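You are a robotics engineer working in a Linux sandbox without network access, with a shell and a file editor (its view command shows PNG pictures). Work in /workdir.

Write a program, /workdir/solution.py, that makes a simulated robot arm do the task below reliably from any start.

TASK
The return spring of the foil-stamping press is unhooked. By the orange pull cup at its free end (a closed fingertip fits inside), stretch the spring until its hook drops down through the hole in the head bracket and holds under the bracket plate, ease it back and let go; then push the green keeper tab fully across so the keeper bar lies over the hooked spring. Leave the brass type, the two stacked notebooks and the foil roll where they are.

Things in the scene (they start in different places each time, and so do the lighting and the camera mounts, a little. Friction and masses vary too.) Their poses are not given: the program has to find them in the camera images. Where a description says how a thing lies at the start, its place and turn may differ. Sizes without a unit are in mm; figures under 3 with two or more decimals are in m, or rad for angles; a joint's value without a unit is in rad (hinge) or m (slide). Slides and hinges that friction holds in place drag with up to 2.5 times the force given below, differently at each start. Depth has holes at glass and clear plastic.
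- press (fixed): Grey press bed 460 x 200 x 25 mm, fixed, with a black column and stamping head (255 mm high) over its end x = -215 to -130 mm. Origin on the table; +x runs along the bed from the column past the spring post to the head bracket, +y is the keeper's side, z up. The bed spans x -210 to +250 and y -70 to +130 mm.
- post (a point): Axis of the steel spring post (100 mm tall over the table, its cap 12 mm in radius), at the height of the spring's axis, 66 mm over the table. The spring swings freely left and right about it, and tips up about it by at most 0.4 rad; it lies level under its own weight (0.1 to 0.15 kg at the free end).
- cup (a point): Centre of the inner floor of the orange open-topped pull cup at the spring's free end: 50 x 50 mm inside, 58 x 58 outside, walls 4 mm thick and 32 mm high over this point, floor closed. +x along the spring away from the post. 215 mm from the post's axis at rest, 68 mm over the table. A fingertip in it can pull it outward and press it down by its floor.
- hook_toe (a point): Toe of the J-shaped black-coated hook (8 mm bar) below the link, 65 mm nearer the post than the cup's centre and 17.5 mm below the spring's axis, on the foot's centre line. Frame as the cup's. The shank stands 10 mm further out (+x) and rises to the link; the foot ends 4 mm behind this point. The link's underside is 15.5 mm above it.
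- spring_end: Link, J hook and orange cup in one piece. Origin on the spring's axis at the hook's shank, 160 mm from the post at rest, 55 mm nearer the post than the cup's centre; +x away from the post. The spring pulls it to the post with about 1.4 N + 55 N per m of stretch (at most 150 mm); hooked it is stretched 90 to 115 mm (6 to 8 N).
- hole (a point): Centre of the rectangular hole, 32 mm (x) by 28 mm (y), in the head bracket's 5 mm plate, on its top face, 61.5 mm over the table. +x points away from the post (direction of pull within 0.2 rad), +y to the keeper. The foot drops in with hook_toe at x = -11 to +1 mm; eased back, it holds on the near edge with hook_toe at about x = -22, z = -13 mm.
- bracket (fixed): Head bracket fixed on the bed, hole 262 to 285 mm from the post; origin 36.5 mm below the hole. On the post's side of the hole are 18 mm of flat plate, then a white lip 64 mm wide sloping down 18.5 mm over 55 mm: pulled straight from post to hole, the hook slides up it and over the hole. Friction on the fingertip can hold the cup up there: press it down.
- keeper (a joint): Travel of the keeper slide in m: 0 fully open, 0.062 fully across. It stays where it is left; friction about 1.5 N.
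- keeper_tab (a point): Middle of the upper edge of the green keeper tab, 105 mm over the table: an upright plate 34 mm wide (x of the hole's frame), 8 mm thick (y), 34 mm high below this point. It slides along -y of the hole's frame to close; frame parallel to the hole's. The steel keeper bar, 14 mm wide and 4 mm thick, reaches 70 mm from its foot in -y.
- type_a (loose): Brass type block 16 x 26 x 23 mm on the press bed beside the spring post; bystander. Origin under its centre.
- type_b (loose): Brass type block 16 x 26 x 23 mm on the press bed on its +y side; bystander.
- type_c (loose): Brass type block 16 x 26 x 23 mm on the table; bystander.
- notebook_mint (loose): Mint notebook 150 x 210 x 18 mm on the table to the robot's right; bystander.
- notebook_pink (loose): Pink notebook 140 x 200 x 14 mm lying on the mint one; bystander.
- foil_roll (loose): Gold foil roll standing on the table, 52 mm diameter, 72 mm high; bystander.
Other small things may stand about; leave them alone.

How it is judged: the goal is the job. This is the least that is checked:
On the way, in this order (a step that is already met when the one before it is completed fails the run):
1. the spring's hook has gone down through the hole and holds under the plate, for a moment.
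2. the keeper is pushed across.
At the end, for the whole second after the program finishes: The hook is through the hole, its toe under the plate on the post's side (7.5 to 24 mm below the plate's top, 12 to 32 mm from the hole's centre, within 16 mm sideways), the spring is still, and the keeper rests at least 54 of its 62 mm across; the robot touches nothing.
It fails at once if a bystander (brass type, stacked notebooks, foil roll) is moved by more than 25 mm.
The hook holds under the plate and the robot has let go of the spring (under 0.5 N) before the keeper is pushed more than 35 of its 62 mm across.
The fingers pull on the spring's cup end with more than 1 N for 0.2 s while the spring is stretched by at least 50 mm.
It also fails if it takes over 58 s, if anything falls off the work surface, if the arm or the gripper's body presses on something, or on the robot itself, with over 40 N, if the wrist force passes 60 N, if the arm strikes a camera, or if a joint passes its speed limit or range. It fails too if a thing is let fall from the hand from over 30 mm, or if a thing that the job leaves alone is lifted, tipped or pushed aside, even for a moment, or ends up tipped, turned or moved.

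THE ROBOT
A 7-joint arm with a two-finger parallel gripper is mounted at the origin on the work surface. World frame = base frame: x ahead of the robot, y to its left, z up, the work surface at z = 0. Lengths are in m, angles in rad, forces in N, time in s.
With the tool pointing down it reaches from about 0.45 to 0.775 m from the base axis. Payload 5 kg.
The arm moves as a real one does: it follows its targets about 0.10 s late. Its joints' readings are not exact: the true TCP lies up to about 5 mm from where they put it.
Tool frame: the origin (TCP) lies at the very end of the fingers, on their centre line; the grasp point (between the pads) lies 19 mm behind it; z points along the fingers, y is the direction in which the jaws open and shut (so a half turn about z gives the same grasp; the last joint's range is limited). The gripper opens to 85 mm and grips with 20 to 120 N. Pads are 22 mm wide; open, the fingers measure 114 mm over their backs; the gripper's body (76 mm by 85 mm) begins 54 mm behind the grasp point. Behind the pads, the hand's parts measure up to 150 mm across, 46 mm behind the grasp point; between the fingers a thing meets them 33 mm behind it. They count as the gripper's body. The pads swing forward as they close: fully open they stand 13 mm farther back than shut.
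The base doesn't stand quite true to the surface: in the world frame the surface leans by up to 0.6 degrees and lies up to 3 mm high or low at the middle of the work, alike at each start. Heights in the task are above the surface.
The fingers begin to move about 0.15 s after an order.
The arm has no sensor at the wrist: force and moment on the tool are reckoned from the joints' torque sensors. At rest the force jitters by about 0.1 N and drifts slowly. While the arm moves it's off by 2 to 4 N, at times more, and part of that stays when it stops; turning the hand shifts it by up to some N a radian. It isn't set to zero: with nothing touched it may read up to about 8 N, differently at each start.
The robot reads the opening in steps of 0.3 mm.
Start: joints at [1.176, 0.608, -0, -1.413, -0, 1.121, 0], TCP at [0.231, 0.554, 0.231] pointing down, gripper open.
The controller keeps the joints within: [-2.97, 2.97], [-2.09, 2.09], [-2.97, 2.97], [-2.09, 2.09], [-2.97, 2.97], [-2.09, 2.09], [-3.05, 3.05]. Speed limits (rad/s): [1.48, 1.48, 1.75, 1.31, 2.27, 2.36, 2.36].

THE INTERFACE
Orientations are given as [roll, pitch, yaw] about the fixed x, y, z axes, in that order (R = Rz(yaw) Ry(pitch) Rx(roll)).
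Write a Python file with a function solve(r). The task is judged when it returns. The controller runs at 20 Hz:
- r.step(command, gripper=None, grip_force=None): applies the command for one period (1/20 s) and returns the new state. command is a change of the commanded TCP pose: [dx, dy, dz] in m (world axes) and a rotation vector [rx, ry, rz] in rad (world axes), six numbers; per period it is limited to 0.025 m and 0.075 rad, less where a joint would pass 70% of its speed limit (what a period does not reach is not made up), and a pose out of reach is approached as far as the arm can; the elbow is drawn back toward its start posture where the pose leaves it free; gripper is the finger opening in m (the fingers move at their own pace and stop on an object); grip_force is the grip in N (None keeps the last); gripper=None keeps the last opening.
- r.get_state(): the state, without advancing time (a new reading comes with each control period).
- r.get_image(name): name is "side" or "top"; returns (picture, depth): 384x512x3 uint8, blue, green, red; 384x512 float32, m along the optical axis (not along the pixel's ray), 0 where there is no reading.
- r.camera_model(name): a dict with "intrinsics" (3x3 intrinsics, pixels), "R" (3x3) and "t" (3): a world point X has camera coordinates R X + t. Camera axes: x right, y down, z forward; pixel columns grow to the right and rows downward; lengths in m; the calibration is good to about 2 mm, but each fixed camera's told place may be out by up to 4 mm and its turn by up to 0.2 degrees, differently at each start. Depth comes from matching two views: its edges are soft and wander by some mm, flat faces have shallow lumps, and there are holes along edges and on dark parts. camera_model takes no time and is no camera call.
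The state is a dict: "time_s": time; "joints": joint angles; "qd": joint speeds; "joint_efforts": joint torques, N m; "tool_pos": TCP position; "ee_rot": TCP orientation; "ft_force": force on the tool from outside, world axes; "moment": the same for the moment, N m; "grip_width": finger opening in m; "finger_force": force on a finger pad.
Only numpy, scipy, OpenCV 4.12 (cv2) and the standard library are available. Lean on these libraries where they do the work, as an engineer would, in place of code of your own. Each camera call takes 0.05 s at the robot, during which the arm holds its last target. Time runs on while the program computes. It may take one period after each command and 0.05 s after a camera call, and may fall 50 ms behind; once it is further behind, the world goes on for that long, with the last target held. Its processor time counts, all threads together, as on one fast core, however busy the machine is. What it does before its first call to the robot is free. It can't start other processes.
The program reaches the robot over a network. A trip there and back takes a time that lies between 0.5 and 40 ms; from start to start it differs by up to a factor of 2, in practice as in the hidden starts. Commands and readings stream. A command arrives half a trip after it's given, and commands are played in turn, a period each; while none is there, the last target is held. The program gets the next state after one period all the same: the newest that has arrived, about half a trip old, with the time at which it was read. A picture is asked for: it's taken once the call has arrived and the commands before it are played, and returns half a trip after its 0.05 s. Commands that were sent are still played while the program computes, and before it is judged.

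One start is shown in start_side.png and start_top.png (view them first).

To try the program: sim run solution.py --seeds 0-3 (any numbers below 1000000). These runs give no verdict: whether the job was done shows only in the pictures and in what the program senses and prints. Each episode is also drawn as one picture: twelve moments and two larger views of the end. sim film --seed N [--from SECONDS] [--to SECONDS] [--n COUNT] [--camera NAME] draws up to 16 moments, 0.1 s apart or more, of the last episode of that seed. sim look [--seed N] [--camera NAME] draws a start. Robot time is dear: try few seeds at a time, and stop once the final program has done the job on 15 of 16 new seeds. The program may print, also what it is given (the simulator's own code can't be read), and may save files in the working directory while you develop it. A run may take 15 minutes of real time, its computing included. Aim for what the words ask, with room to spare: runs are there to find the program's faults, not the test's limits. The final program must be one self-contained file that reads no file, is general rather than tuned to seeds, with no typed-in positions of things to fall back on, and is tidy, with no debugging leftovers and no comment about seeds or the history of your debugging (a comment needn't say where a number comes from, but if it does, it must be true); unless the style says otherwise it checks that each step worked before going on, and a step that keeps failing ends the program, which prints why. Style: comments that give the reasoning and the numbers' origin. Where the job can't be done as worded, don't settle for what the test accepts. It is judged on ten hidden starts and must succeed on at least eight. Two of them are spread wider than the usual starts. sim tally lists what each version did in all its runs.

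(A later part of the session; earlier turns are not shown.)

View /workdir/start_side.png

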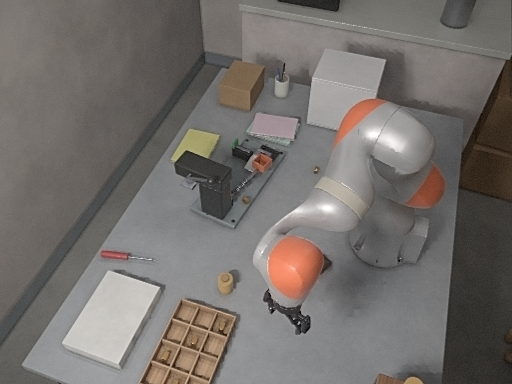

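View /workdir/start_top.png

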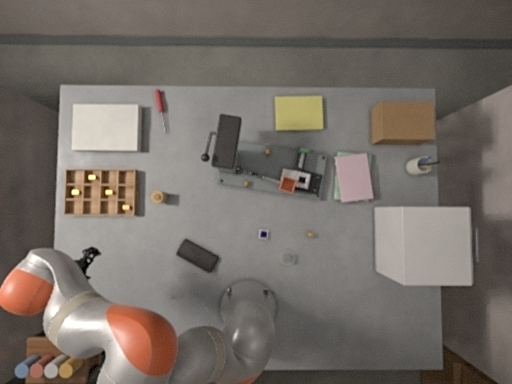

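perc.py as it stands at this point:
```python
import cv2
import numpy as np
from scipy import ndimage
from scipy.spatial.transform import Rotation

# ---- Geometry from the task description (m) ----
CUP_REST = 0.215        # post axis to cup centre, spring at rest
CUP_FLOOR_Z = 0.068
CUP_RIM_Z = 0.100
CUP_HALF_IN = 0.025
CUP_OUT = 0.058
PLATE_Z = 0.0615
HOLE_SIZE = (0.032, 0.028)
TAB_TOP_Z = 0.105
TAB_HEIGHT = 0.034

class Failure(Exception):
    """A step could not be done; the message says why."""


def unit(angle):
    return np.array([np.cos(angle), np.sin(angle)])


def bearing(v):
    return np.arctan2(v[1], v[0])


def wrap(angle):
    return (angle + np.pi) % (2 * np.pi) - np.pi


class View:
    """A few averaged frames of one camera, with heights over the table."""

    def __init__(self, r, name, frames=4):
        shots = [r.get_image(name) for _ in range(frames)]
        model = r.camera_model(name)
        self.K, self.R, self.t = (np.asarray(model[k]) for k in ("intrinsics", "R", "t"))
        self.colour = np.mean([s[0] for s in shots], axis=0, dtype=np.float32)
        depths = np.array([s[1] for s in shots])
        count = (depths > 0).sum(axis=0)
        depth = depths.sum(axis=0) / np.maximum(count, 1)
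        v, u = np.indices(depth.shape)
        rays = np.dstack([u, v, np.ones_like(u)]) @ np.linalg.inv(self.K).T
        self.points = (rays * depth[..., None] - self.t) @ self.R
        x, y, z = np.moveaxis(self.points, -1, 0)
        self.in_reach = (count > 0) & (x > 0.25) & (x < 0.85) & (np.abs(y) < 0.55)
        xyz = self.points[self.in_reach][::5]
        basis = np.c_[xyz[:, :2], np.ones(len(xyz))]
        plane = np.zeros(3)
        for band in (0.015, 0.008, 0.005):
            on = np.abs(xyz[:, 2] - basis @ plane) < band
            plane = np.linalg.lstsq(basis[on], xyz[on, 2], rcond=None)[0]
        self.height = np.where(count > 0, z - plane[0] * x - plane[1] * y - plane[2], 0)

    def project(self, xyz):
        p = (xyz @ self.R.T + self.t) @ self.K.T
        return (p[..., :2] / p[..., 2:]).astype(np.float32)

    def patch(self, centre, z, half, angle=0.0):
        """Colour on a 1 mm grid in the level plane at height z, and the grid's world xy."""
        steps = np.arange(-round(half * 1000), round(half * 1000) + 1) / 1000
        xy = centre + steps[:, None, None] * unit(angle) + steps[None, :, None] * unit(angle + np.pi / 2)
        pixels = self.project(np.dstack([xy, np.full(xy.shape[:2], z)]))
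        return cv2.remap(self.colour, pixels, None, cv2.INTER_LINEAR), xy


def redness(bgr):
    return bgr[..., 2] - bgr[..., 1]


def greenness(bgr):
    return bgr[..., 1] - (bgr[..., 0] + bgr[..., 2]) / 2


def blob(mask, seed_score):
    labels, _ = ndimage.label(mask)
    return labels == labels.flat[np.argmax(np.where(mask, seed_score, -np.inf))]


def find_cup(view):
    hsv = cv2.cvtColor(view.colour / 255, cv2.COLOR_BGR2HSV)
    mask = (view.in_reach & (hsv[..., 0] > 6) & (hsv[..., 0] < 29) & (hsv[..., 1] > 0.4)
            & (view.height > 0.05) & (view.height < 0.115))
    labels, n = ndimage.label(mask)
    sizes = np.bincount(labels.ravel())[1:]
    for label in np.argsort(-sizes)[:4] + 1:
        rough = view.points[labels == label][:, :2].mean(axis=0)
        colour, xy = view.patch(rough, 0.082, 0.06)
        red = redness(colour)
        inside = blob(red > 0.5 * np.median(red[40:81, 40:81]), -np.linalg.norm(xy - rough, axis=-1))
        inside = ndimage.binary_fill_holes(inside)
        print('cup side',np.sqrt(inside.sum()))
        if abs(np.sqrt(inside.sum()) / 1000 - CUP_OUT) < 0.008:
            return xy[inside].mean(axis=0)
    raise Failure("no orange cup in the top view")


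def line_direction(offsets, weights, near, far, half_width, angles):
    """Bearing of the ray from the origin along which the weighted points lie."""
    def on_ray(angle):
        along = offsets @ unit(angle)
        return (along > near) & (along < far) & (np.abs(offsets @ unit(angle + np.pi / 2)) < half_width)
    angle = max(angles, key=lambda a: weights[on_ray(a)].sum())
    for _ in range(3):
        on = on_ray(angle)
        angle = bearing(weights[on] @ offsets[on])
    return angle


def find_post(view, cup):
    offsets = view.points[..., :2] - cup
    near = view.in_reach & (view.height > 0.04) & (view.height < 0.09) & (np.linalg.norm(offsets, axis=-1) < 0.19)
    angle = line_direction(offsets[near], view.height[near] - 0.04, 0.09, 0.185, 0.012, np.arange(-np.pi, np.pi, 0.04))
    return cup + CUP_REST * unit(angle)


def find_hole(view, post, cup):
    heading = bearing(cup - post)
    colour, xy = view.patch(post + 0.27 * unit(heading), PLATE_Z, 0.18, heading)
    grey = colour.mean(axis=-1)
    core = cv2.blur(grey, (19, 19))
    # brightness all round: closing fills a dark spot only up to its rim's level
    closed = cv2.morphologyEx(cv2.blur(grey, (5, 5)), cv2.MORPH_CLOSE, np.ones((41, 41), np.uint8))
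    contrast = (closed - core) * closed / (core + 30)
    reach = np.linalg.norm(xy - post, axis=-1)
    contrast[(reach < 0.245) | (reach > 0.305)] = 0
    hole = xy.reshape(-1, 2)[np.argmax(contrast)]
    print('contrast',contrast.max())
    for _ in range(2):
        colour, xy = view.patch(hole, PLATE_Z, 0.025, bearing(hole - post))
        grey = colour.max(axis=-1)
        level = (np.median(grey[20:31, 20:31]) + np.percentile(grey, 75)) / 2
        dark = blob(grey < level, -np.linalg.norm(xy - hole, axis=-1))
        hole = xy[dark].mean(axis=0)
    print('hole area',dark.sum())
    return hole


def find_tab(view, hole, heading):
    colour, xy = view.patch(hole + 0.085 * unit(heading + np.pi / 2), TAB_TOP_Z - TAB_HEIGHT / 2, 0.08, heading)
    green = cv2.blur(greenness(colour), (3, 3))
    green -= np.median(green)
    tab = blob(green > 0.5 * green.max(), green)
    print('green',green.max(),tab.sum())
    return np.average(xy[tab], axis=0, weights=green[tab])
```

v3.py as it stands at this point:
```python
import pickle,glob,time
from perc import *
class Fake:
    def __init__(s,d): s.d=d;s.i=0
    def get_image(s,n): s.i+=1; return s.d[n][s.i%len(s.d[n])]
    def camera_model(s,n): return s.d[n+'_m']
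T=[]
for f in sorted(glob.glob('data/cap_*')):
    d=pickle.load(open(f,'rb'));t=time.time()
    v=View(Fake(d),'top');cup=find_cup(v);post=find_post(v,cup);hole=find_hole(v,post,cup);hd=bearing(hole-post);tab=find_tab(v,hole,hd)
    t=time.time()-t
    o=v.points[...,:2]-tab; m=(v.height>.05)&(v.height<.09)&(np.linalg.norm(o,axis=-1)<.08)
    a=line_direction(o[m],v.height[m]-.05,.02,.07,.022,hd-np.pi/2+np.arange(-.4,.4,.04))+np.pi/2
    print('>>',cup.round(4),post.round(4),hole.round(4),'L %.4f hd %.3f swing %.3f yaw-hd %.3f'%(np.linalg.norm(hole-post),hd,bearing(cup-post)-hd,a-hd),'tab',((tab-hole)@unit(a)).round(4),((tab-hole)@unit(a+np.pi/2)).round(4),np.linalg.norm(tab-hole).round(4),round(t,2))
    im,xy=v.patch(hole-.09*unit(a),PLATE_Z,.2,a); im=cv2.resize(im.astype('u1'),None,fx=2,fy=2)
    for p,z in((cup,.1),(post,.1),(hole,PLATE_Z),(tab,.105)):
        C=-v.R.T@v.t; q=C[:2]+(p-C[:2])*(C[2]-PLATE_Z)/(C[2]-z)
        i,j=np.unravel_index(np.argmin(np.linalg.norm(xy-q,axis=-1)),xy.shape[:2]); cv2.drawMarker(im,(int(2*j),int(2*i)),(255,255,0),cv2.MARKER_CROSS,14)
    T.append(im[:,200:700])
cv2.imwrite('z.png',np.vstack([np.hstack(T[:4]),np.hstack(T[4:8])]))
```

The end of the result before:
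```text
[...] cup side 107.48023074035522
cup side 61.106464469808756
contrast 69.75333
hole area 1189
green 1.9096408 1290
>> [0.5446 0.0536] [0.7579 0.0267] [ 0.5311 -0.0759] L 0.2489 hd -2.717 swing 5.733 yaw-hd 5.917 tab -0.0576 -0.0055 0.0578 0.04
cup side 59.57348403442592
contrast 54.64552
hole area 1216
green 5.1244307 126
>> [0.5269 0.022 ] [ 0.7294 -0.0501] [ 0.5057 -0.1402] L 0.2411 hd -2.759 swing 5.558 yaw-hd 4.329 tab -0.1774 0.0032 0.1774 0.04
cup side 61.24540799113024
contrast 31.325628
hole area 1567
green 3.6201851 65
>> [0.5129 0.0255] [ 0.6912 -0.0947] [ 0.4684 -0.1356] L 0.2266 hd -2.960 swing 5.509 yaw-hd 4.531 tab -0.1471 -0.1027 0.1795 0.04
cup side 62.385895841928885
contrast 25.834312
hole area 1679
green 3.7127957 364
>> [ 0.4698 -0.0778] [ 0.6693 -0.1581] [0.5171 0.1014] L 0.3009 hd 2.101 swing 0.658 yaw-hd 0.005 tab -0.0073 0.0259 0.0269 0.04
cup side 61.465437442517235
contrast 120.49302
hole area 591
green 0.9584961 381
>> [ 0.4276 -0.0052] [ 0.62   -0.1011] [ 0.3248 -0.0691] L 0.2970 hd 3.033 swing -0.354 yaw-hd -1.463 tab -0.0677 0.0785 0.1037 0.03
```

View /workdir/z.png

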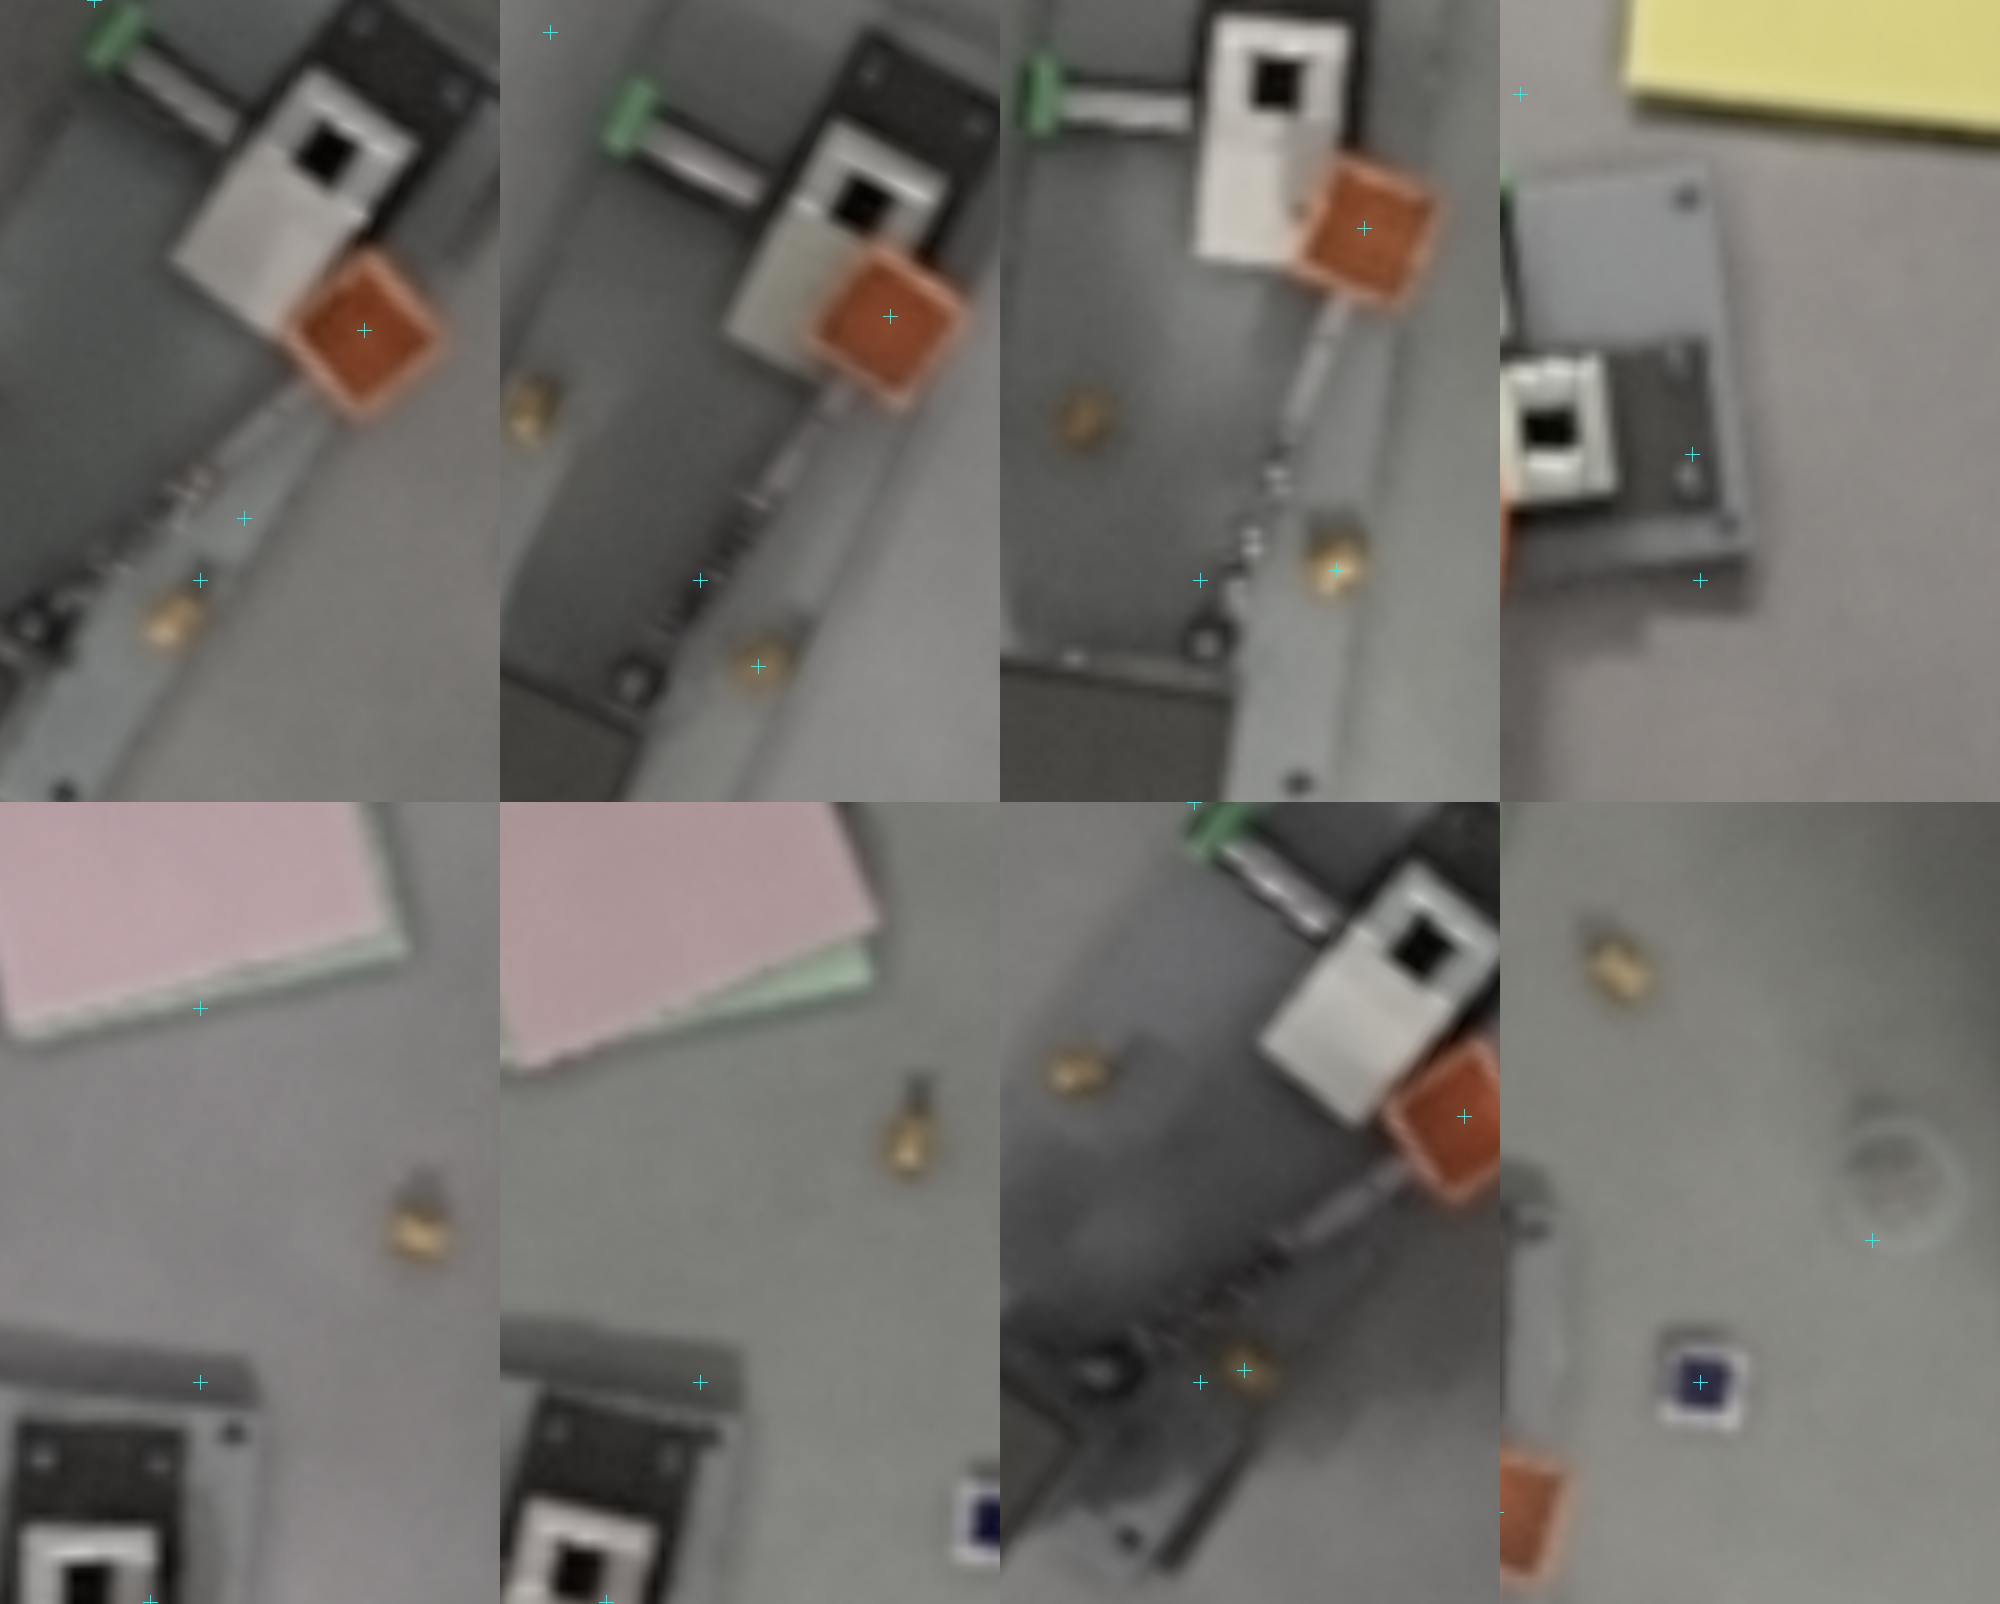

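```bash
cd /workdir; python3 - <<'E'
s=open('perc.py').read()
a=s.index('def line_direction');b=s.index('def find_tab')
s=s[:a]+'''def ridge_direction(view, origin, near, far, flank, angles):
    """Bearing of the raised strip that runs from origin, between near and far."""
    along = np.arange(near, far, 0.004)[:, None]

    def relief(angle):
        line, side = origin + along * unit(angle), flank * unit(angle + np.pi / 2)
        middle, left, right = view.heights_at(np.array([line, line + side, line - side]))
        return np.minimum(middle - np.maximum(left, right), 0.025).mean()

    angle = max(angles, key=relief)
    offsets = view.points[..., :2] - origin
    raised = view.in_reach & (view.height > 0.045) & (view.height < 0.09)
    offsets, weights = offsets[raised], view.height[raised] - 0.045
    for _ in range(3):
        x, y = offsets @ unit(angle), offsets @ unit(angle + np.pi / 2)
        on = (x > near) & (x < far) & (np.abs(y) < flank)
        if on.sum() < 10:
            raise Failure("no raised strip")
        angle = bearing(weights[on] @ offsets[on])
    return angle


def find_post(view, cup):
    angle = ridge_direction(view, cup, 0.075, 0.19, 0.02, np.arange(-np.pi, np.pi, 0.03))
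    return cup + CUP_REST * unit(angle)


def find_hole(view, post, cup):
    heading = bearing(cup - post)
    colour, xy = view.patch(post + 0.27 * unit(heading), PLATE_Z, 0.18, heading)
    grey = colour.max(axis=-1)
    core = cv2.blur(grey, (19, 19))
    square = np.ones((41, 41), np.uint8)
    rim = cv2.morphologyEx(cv2.blur(grey, (5, 5)), cv2.MORPH_CLOSE, square)
    rim_height = cv2.morphologyEx(view.heights_at(xy), cv2.MORPH_CLOSE, square)
    reach = np.linalg.norm(xy - post, axis=-1)
    contrast = (rim - core) / (core + 30)
    contrast[(np.abs(reach - 0.274) > 0.03) | (np.abs(rim_height - PLATE_Z) > 0.016)] = 0
    hole = xy.reshape(-1, 2)[np.argmax(contrast)]
    print('contrast',contrast.max(),rim_height.flat[np.argmax(contrast)], contrast[np.linalg.norm(xy-hole,axis=-1)>.03].max())
    for _ in range(2):
        colour, xy = view.patch(hole, PLATE_Z, 0.025, bearing(hole - post))
        grey = colour.max(axis=-1)
        level = (np.median(grey[20:31, 20:31]) + np.percentile(grey, 75)) / 2
        dark = blob(grey < level, -np.linalg.norm(xy - hole, axis=-1))
        hole = xy[dark].mean(axis=0)
    print('hole area',dark.sum())
    return hole


'''+s[b:]
s=s.replace('''    def patch(self''','''    def heights_at(self, xy):
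        pixels = self.project(np.dstack([xy, np.full(xy.shape[:2], PLATE_Z)]))
        return cv2.remap(self.height.astype(np.float32), pixels, None, cv2.INTER_LINEAR)

    def patch(self''')
open('perc.py','w').write(s)
s=open('v3.py').read()
s=s.replace("a=line_direction(o[m],v.height[m]-.05,.02,.07,.022,hd","a=ridge_direction(v,tab,.02,.07,.025,hd").replace("im[:,200:700]","im[:,250:750]")
open('v3.py','w').write(s)
E
python3 v3.py
```

View /workdir/z.png

```text
cup side 61.87083319303208
contrast 3.125465 0.06160958 0.5569009
hole area 628
green 24.995863 680
>> [ 0.4624 -0.1273] [0.5537 0.0673] [ 0.5159 -0.204 ] L 0.2740 hd -1.709 swing -0.300 yaw-hd 6.123 tab -0.0246 0.1136 0.1162 0.07
cup side 60.473134530963414
contrast 2.9705477 0.06399034 0.8439754
hole area 630
green 25.647434 672
>> [ 0.4785 -0.1714] [0.5096 0.0413] [ 0.5173 -0.2185] L 0.2600 hd -1.541 swing -0.175 yaw-hd 6.172 tab -0.0245 0.118 0.1205 0.06
cup side 61.318838867023565
contrast 2.9501114 0.062166378 0.57664037
hole area 639
green 25.926895 690
>> [ 0.4223 -0.1466] [0.505  0.0519] [ 0.4627 -0.2243] L 0.2794 hd -1.723 swing -0.243 yaw-hd 6.303 tab -0.0182 0.1129 0.1144 0.06
cup side 107.48023074035522
cup side 61.106464469808756
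contrast 2.7627664 0.061548624 0.7486928
hole area 550
green 30.531183 245
Traceback (most recent call last):
  File "/workdir/v3.py", line 13, in <module>
    a=ridge_direction(v,tab,.02,.07,.025,hd-np.pi/2+np.arange(-.4,.4,.04))+np.pi/2
      ~~~~~~~~~~~~~~~^^^^^^^^^^^^^^^^^^^^^^^^^^^^^^^^^^^^^^^^^^^^^^^^^^^^^
  File "/workdir/perc.py", line 121, in ridge_direction
    raise Failure("no raised strip")
perc.Failure: no raised strip
```

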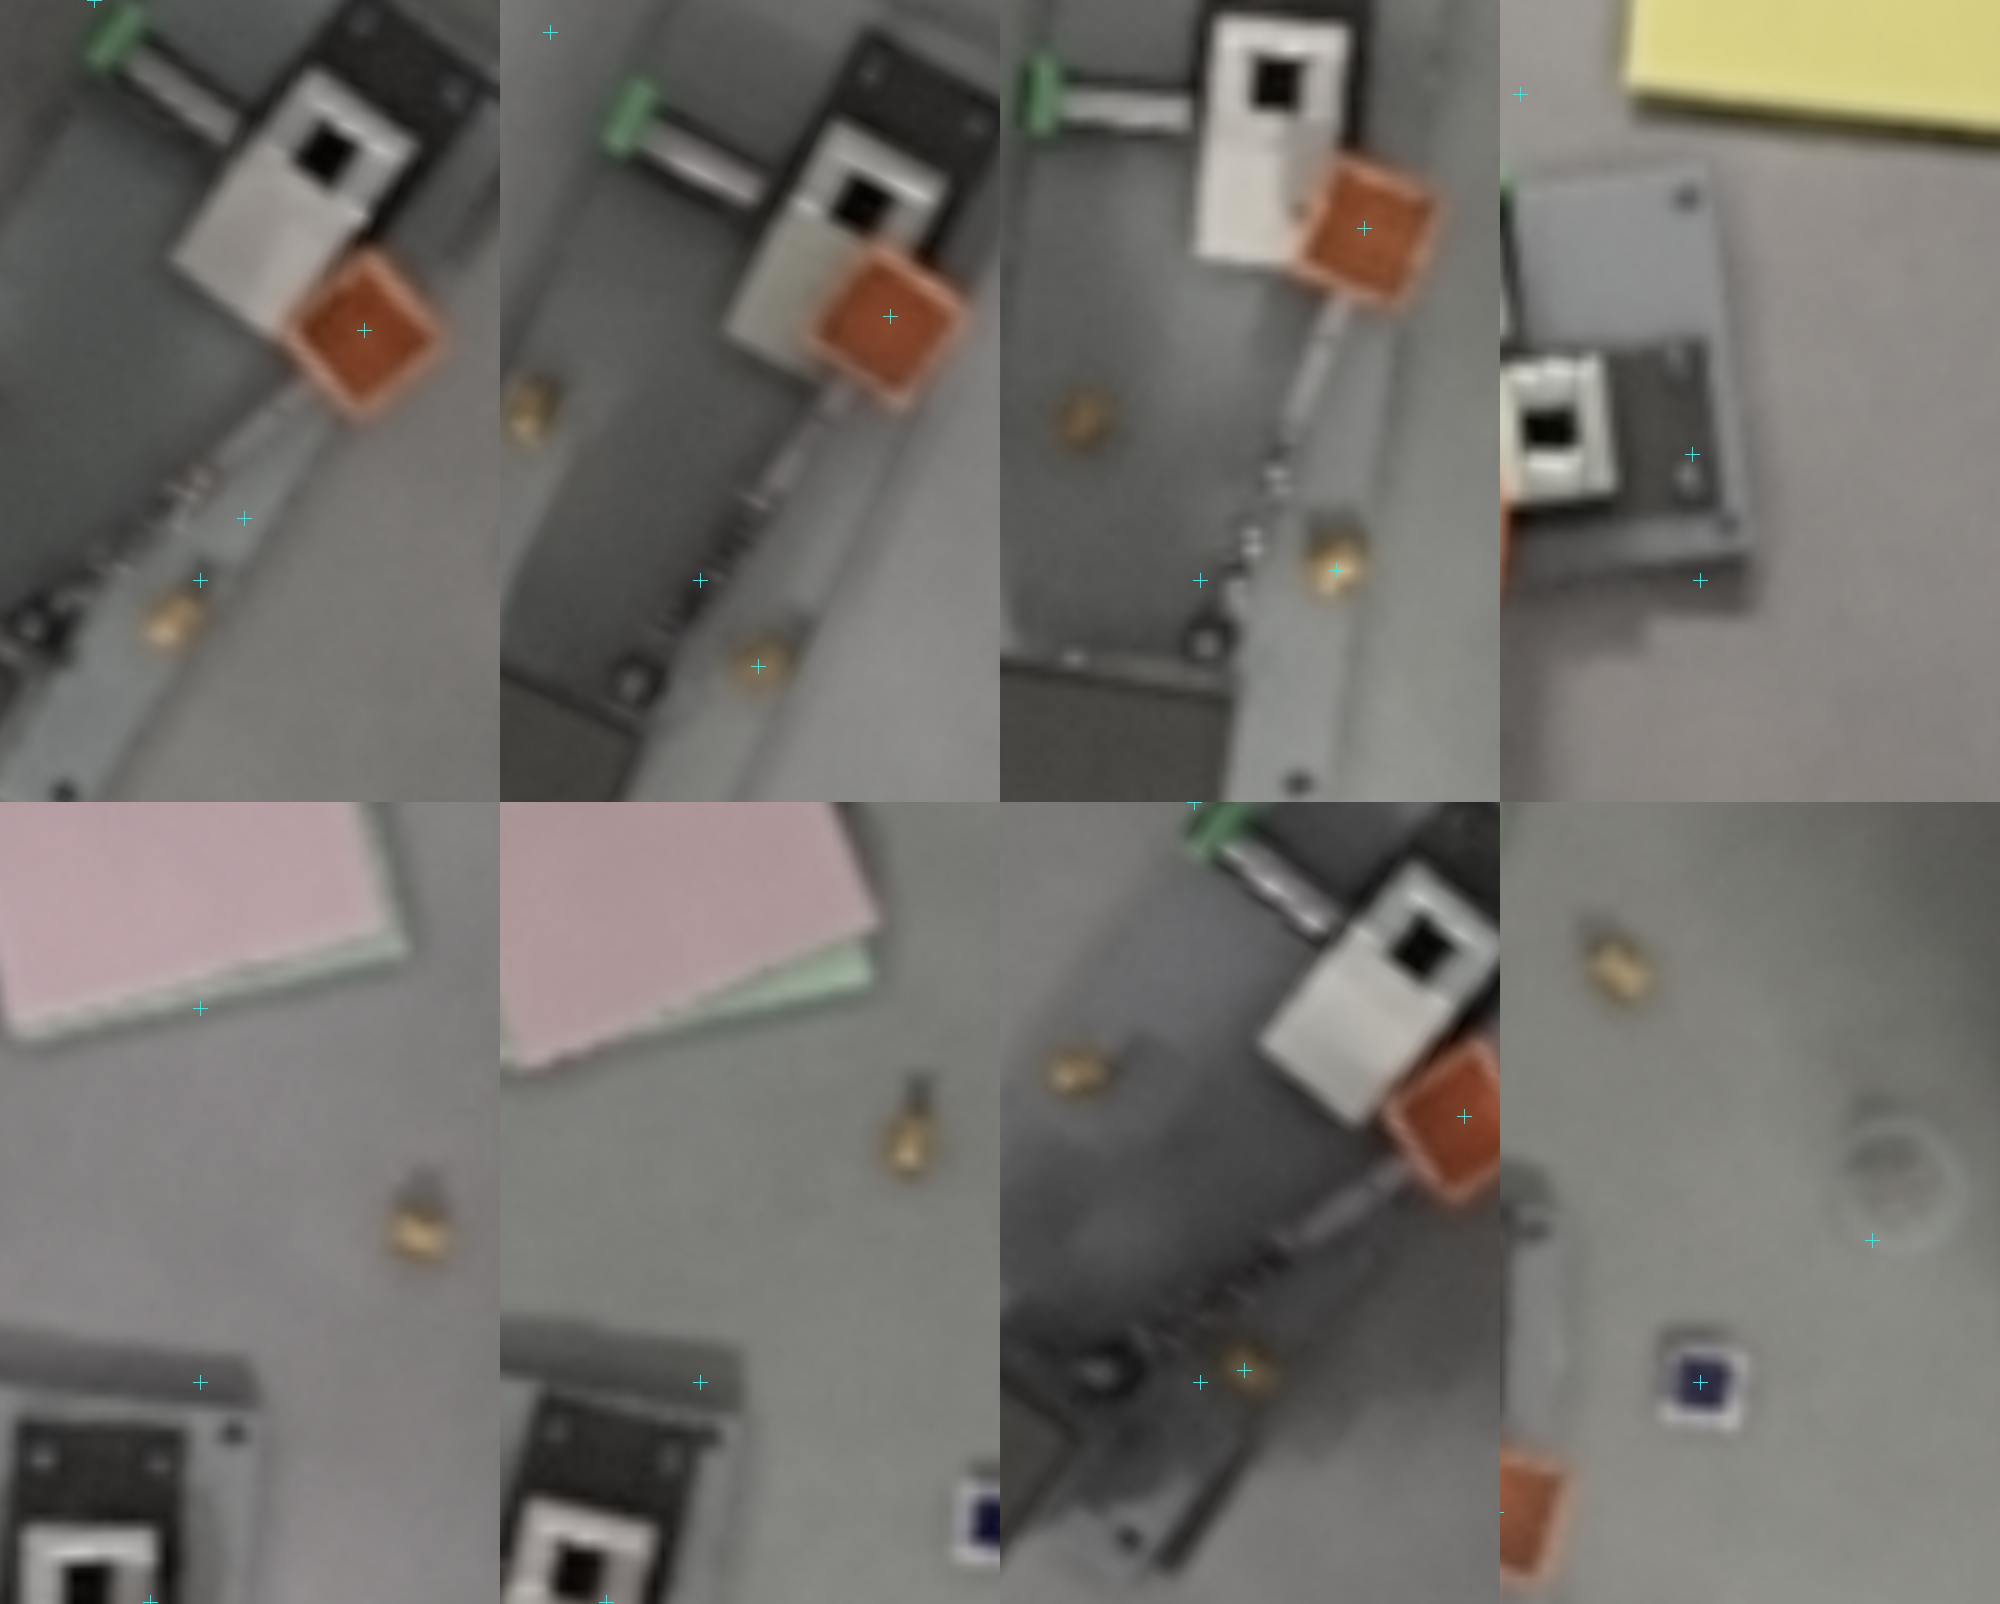

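```bash
cd /workdir; python3 - <<'E'
s=open('perc.py').read()
s=s.replace("return bgr[..., 1] - (bgr[..., 0] + bgr[..., 2]) / 2","return bgr[..., 1] - np.maximum(bgr[..., 0], bgr[..., 2])")
s=s.replace("""    green -= np.median(green)
""","""    green -= np.median(green)
    green[cv2.dilate(view.heights_at(xy), np.ones((25, 25), np.uint8)) < TAB_TOP_Z - TAB_HEIGHT] = 0
""")
s=s.replace("""        grey = colour.max(axis=-1)
        level""","""        grey = colour.max(axis=-1) ** 2.2
        level""")
open('perc.py','w').write(s)
E
sed -i 's/cup)-hd,a-hd/XX/; s/-hd,a-hd)/-hd,wrap(a-hd))/' v3.py; python3 v3.py
```

View /workdir/z.png

```text
cup side 61.87083319303208
contrast 3.125465 0.06160958 0.5569009
hole area 890
green 25.039795 709
>> [ 0.4624 -0.1273] [0.5537 0.0673] [ 0.5161 -0.2041] L 0.2740 hd -1.709 swing -0.301 yaw-hd -0.164 tab -0.025 0.1132 0.116 0.07
cup side 60.473134530963414
contrast 2.9705477 0.06399034 0.8439754
hole area 829
green 26.293213 713
>> [ 0.4785 -0.1714] [0.5096 0.0413] [ 0.5168 -0.2184] L 0.2599 hd -1.543 swing -0.173 yaw-hd -0.109 tab -0.0244 0.1187 0.1211 0.06
cup side 61.318838867023565
contrast 2.9501114 0.062166378 0.57664037
hole area 858
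green 26.519993 698
>> [ 0.4223 -0.1466] [0.505  0.0519] [ 0.4621 -0.2241] L 0.2792 hd -1.725 swing -0.241 yaw-hd 0.020 tab -0.0182 0.1134 0.1149 0.06
cup side 107.48023074035522
cup side 61.106464469808756
contrast 2.7627664 0.061548624 0.7486928
hole area 779
green 23.311794 604
>> [0.5446 0.0536] [0.5529 0.2685] [0.6036 0.0039] L 0.2694 hd -1.381 swing -0.228 yaw-hd -0.029 tab -0.0229 0.1165 0.1187 0.06
cup side 59.57348403442592
contrast 3.1779988 0.060384534 0.41823643
hole area 949
green 31.693712 751
>> [0.5269 0.022 ] [0.5795 0.2304] [ 0.5601 -0.0361] L 0.2672 hd -1.644 swing -0.175 yaw-hd 0.038 tab -0.0201 0.118 0.1197 0.06
cup side 61.24540799113024
contrast 2.357309 0.061954718 0.5282633
hole area 942
green 23.350533 687
>> [0.5129 0.0255] [0.5738 0.2317] [ 0.5288 -0.0387] L 0.2741 hd -1.736 swing -0.122 yaw-hd 0.031 tab -0.0083 0.1188 0.1191 0.06
cup side 62.385895841928885
contrast 3.082717 0.06292924 1.0478921
hole area 894
green 26.74094 692
>> [ 0.4698 -0.0778] [0.5559 0.1192] [ 0.5321 -0.1414] L 0.2617 hd -1.662 swing -0.321 yaw-hd -0.124 tab -0.0238 0.112 0.1145 0.06
cup side 61.465437442517235
contrast 1.7049356 0.06210178 0.53832334
hole area 929
green 22.56315 626
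>> [ 0.4276 -0.0052] [0.4728 0.205 ] [ 0.4662 -0.0781] L 0.2833 hd -1.594 swing -0.188 yaw-hd -0.047 tab -0.0179 0.1187 0.1201 0.06
```

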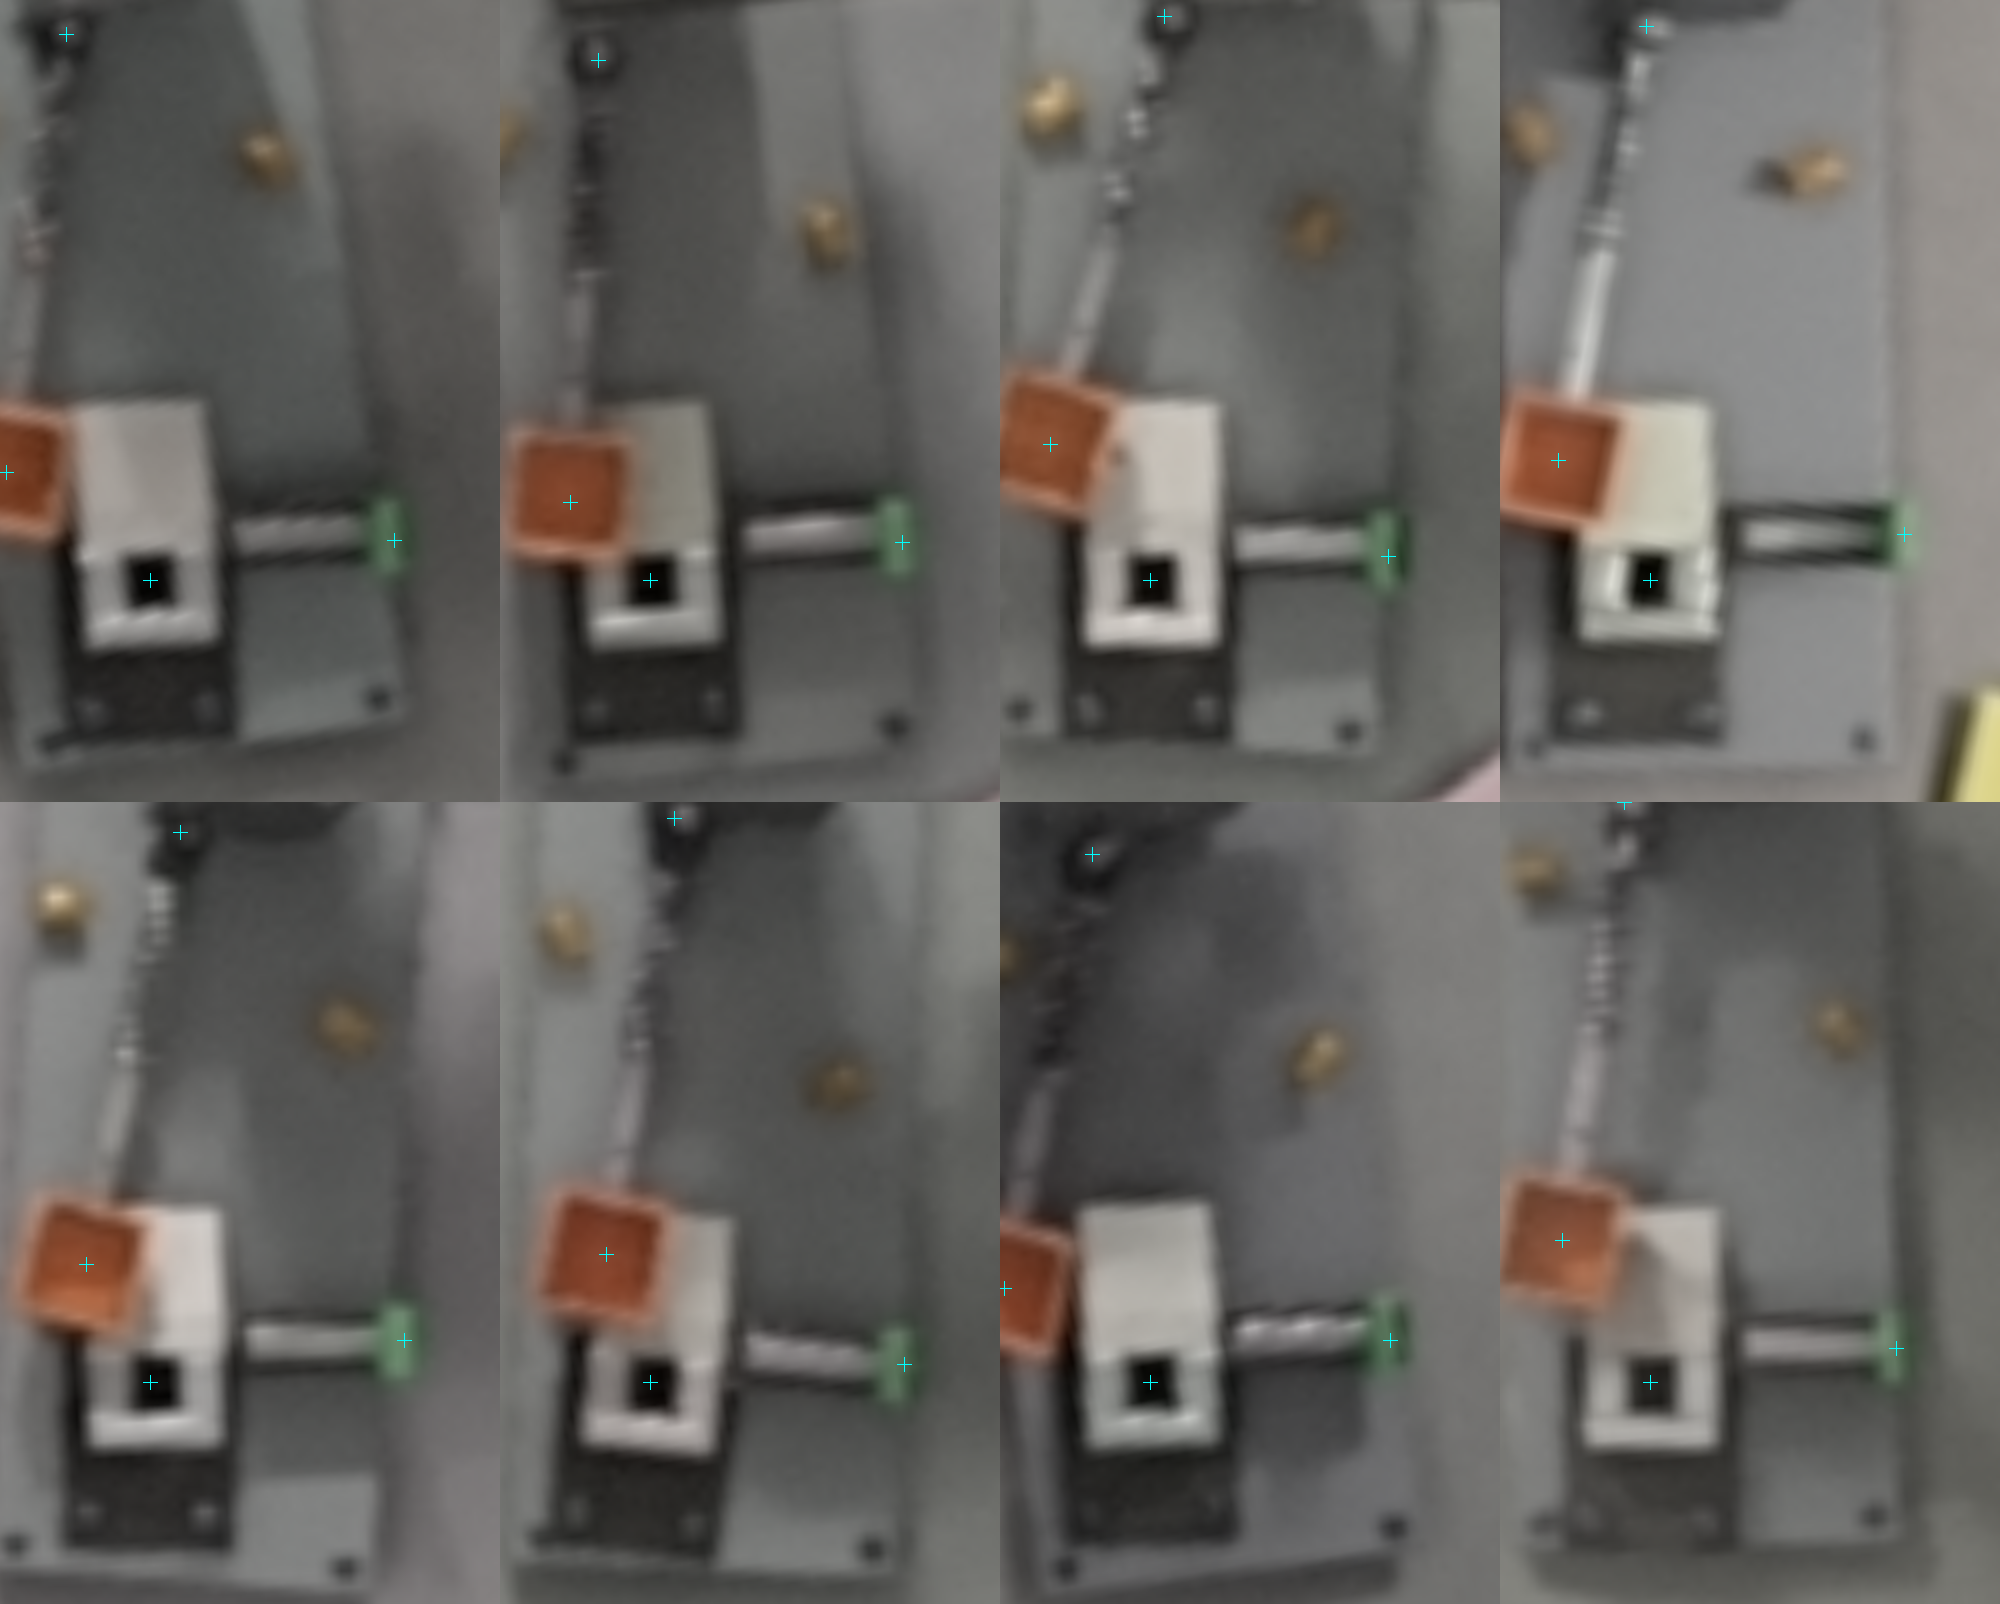

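```bash
cd /workdir; python3 - <<'E'
s=open('perc.py').read()
s=s.replace("return bgr[..., 2] - bgr[..., 1]","return bgr[..., 2] ** 2.2 - bgr[..., 1] ** 2.2")
s+='''

def find_bracket_yaw(view, hole, heading, cup):
    colour, xy = view.patch(hole, PLATE_Z, 0.10, heading)
    grey = cv2.GaussianBlur(colour.mean(axis=-1), (0, 0), 2)
    gx, gy = np.gradient(grey)
    use = (np.linalg.norm(xy - hole, axis=-1) < 0.10) & (np.linalg.norm(xy - cup, axis=-1) > 0.055)
    g = (gx + 1j * gy)[use]
    return heading + np.angle(np.sum(g ** 4 / (np.abs(g) ** 2 + 1e-6))) / 4
'''
open('perc.py','w').write(s)
s=open('v3.py').read()
s=s.replace("    print('>>'","    a=find_bracket_yaw(v,hole,hd,cup)\n    print('>>'")
open('v3.py','w').write(s)
E
python3 v3.py | grep -E '>>|side'
cat > mot.py <<'E'

FINGER_HALF=0.011
class Arm:
    def __init__(self, r):
        self.r = r
        self.state = r.get_state()
        self.sync()
    def sync(self):
        self.pos = np.array(self.state["tool_pos"])
        self.rot = Rotation.from_euler("xyz", self.state["ee_rot"])
    @property
    def tcp(self): return np.array(self.state["tool_pos"])
    @property
    def force(self): return np.array(self.state["ft_force"])
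    def step(self, pos, rot=None):
        rot = self.rot if rot is None else rot
        self.state = self.r.step(np.r_[pos - self.pos, (rot * self.rot.inv()).as_rotvec()], gripper=0.0, grip_force=40)
        self.pos, self.rot = np.array(pos), rot
    def hold(self, seconds):
        f=[]
        for _ in range(round(seconds/.05)):
            self.step(self.pos); f.append(self.force)
        return np.mean(f[-3:],axis=0)
    def follow(self, path, seconds):
        n = max(int(np.ceil(seconds / .05)), 2)
        for k in range(1, n + 1):
            self.step(*path((1 - np.cos(np.pi * k / n)) / 2))
    def move(self, pos, speed, rot=None):
        p0, r0 = self.pos, self.rot
        turn = np.zeros(3) if rot is None else (rot * r0.inv()).as_rotvec()
        self.follow(lambda s: (p0 + s * (pos - p0), Rotation.from_rotvec(s * turn) * r0),
                    max(np.linalg.norm(pos - p0) / speed, np.linalg.norm(turn) / 0.6, 0.3))
    def probe(self, d, dist, speed, limit):
        f0=self.hold(0.3); p0=self.pos
        for s in np.arange(1,dist/(speed*.05)+1)*speed*.05:
            self.step(p0+s*d)
            if -(self.force-f0)@d>limit: return True
        return False

def solve(r):
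    v=View(r,'top');cup=find_cup(v);post=find_post(v,cup);hole=find_hole(v,post,cup);hd=bearing(hole-post);tab=find_tab(v,hole,hd)
    yaw=find_bracket_yaw(v,hole,hd,cup)
    print(cup,post,hole,tab,yaw)
    arm=Arm(r); a0=bearing(cup-post); L=np.linalg.norm(hole-post)
    def tool(a): return Rotation.from_euler('xyz',[np.pi,0,a+np.pi])
    def mark(n): r.mark(n); 
    arm.move(np.r_[arm.pos[:2],.33],.15)
    p0=arm.pos; r0=arm.rot; turn=(tool(a0)*r0.inv()).as_rotvec()
    def arc(s):
        rad=np.linalg.norm(p0[:2])*(1-s)+s*np.linalg.norm(cup); b=bearing(p0)*(1-s)+s*bearing(cup)
        return np.r_[rad*unit(b),.33],Rotation.from_rotvec(s*turn)*r0
    arm.follow(arc,3.0)
    arm.move(np.r_[cup,.12],.12); arm.hold(.4); mark('hover'); print(arm.tcp-arm.pos)
    r.get_image('side');r.get_image('top')
    down=np.array([0,0,-1.])
    arm.probe(down,.04,.03,8); mark('floor')
    print(arm.probe(down,.022,.01,7)); arm.hold(.4); print('floor',arm.tcp,arm.pos); z0=arm.tcp[2]
    arm.move(arm.pos+[0,0,.004],.02); mark('wall')
    u=np.r_[unit(a0),0]
    print(arm.probe(-u,.028,.01,7)); arm.hold(.4); e=(arm.tcp[:2]-cup)@unit(a0)+.014;print('wall',e,(arm.pos[:2]-cup)@unit(a0)+.014)
    r.get_image('side')
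    off=e*unit(a0)
    def at(a,rad,h): return np.r_[post+off+(rad+.014)*unit(a),z0+h],tool(a)
    mark('engage'); arm.move(at(a0,.219,.004)[0],.03)
    mark('swing'); arm.follow(lambda s:at(a0+s*(hd-a0),.219,.004),1.5)
    r.get_image('side')
    mark('pull')
    def pull(s):
        rad=.219+s*(L+.06-.219)
        return at(hd,rad,.004+np.interp(rad-L,[-.04,.015],[0,.024]))
    arm.follow(pull,3); arm.hold(.3); r.get_image('side');mark('press')
    print(arm.probe(down,.034,.012,9)); arm.hold(.4); print('pressed',arm.tcp[2]-z0);r.get_image('side')
    arm.move(arm.pos+[0,0,.0015],.02); mark('ease')
    arm.move(arm.pos-.028*np.r_[unit(hd),0],.02); arm.hold(.4);r.get_image('side'); mark('lift')
    arm.move(np.r_[arm.pos[:2],.14],.06)
    n=unit(yaw+np.pi/2)
    arm.move(np.r_[tab+.035*n,.14],.12,tool(yaw));r.get_image('side');r.get_image('top')
    arm.move(np.r_[tab+.035*n,z0+.016],.06);mark('push')
    print(arm.probe(-np.r_[n,0],.095,.02,11));arm.hold(.4); print('pushed',(arm.tcp[:2]-hole)@n); r.get_image('side');mark('back')
    arm.move(arm.pos+.015*np.r_[n,0],.04)
    arm.move(np.r_[arm.pos[:2],.3],.12)
    p=arm.pos; arm.move(np.r_[Rotation.from_euler('z',-.45).apply(p)[:2],.36],.2);arm.hold(.2)
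    for _ in range(4): r.get_image('top')
    r.get_image('side')
E
cat > logw.py <<'E'

_solve=solve
def solve(r):
    import pickle,time
    class W:
        log=[];ims=[];marks=[]
        def step(s,c,**k):
            st=r.step(c,**k); s.log.append((np.array(c),st)); return st
        def get_state(s): return r.get_state()
        def camera_model(s,n): return r.camera_model(n)
        def get_image(s,n):
            i=r.get_image(n); s.ims.append((n,len(s.log),i)); return i
        def mark(s,n): s.marks.append((n,len(s.log)))
    w=W()
    try: _solve(w)
    finally:
        f='data/run_%d.pkl'%time.time_ns(); print(f)
        pickle.dump(dict(log=w.log,ims=w.ims,marks=w.marks,top_m=r.camera_model('top'),side_m=r.camera_model('side')),open(f,'wb'))
E
cat perc.py mot.py logw.py > exp.py; sim run exp.py --seeds 1-2; ls pics
```

```text
cup side 66.67083320313314
seed 1: ran (37.49 s, 0.15 s of it while the program computed)
  peaks (forces smoothed over 0.04 s; joint_speed as a share of its limit): {'wrist_N': 38.13, 'joint_speed': 0.52}
  printed:
    cup side 105.99056561788883
    cup side 65.94694837519019
    contrast 2.74126 0.0614656 0.7509602
    hole area 782
    green 23.233887 607
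    [0.5484436  0.05512821] [0.55044479 0.27011889] [0.60354268 0.00393239] [0.71494693 0.04518855] -1.4156615215651542
    [3.54917548e-06 7.25665792e-06 7.13309505e-06]
    True
    floor [0.54880334 0.05513305 0.06285017] [0.5484436  0.05512821 0.0625    ]
    True
    wall 0.011046101682671925 0.01
    True
    pressed 0.0014989613929634465
    True
    pushed 0.07464415743926937
    data/run_1799219423882475040.pkl
seed 2: stopped at 0.24 s: the program stopped with an error, or used up its computing time (0.24 s)
  peaks (forces smoothed over 0.04 s; joint_speed as a share of its limit): {'wrist_N': 0.03, 'joint_speed': 0.0}
  printed:
    Traceback (most recent call last):
      File "/workdir/exp.py", line 269, in solve
        try: _solve(w)
             ~~~~~~^^^
      File "/workdir/exp.py", line 211, in solve
        v=View(r,'top');cup=find_cup(v);post=find_post(v,cup);hole=find_hole(v,post,cup);hd=bearing(hole-post);tab=find_tab(v,hole,hd)
                            ~~~~~~~~^^^
      File "/workdir/exp.py", line 101, in find_cup
        raise Failure("no orange cup in the top view")
    program.Failure: no orange cup in the top view
    cup side 66.69332800213226
    data/run_1799219390937994256.pkl
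seed 1 drawn, picture: /workdir/pics/film_10_1.png
2 run
film_10_1.png
Traceback (most recent call last):
  File "/workdir/v3.py", line 10, in <module>
    v=View(Fake(d),'top');cup=find_cup(v);post=find_post(v,cup);hole=find_hole(v,post,cup);hd=bearing(hole-post);tab=find_tab(v,hole,hd)
                              ~~~~~~~~^^^
  File "/workdir/perc.py", line 101, in find_cup
    raise Failure("no orange cup in the top view")
perc.Failure: no orange cup in the top view
```

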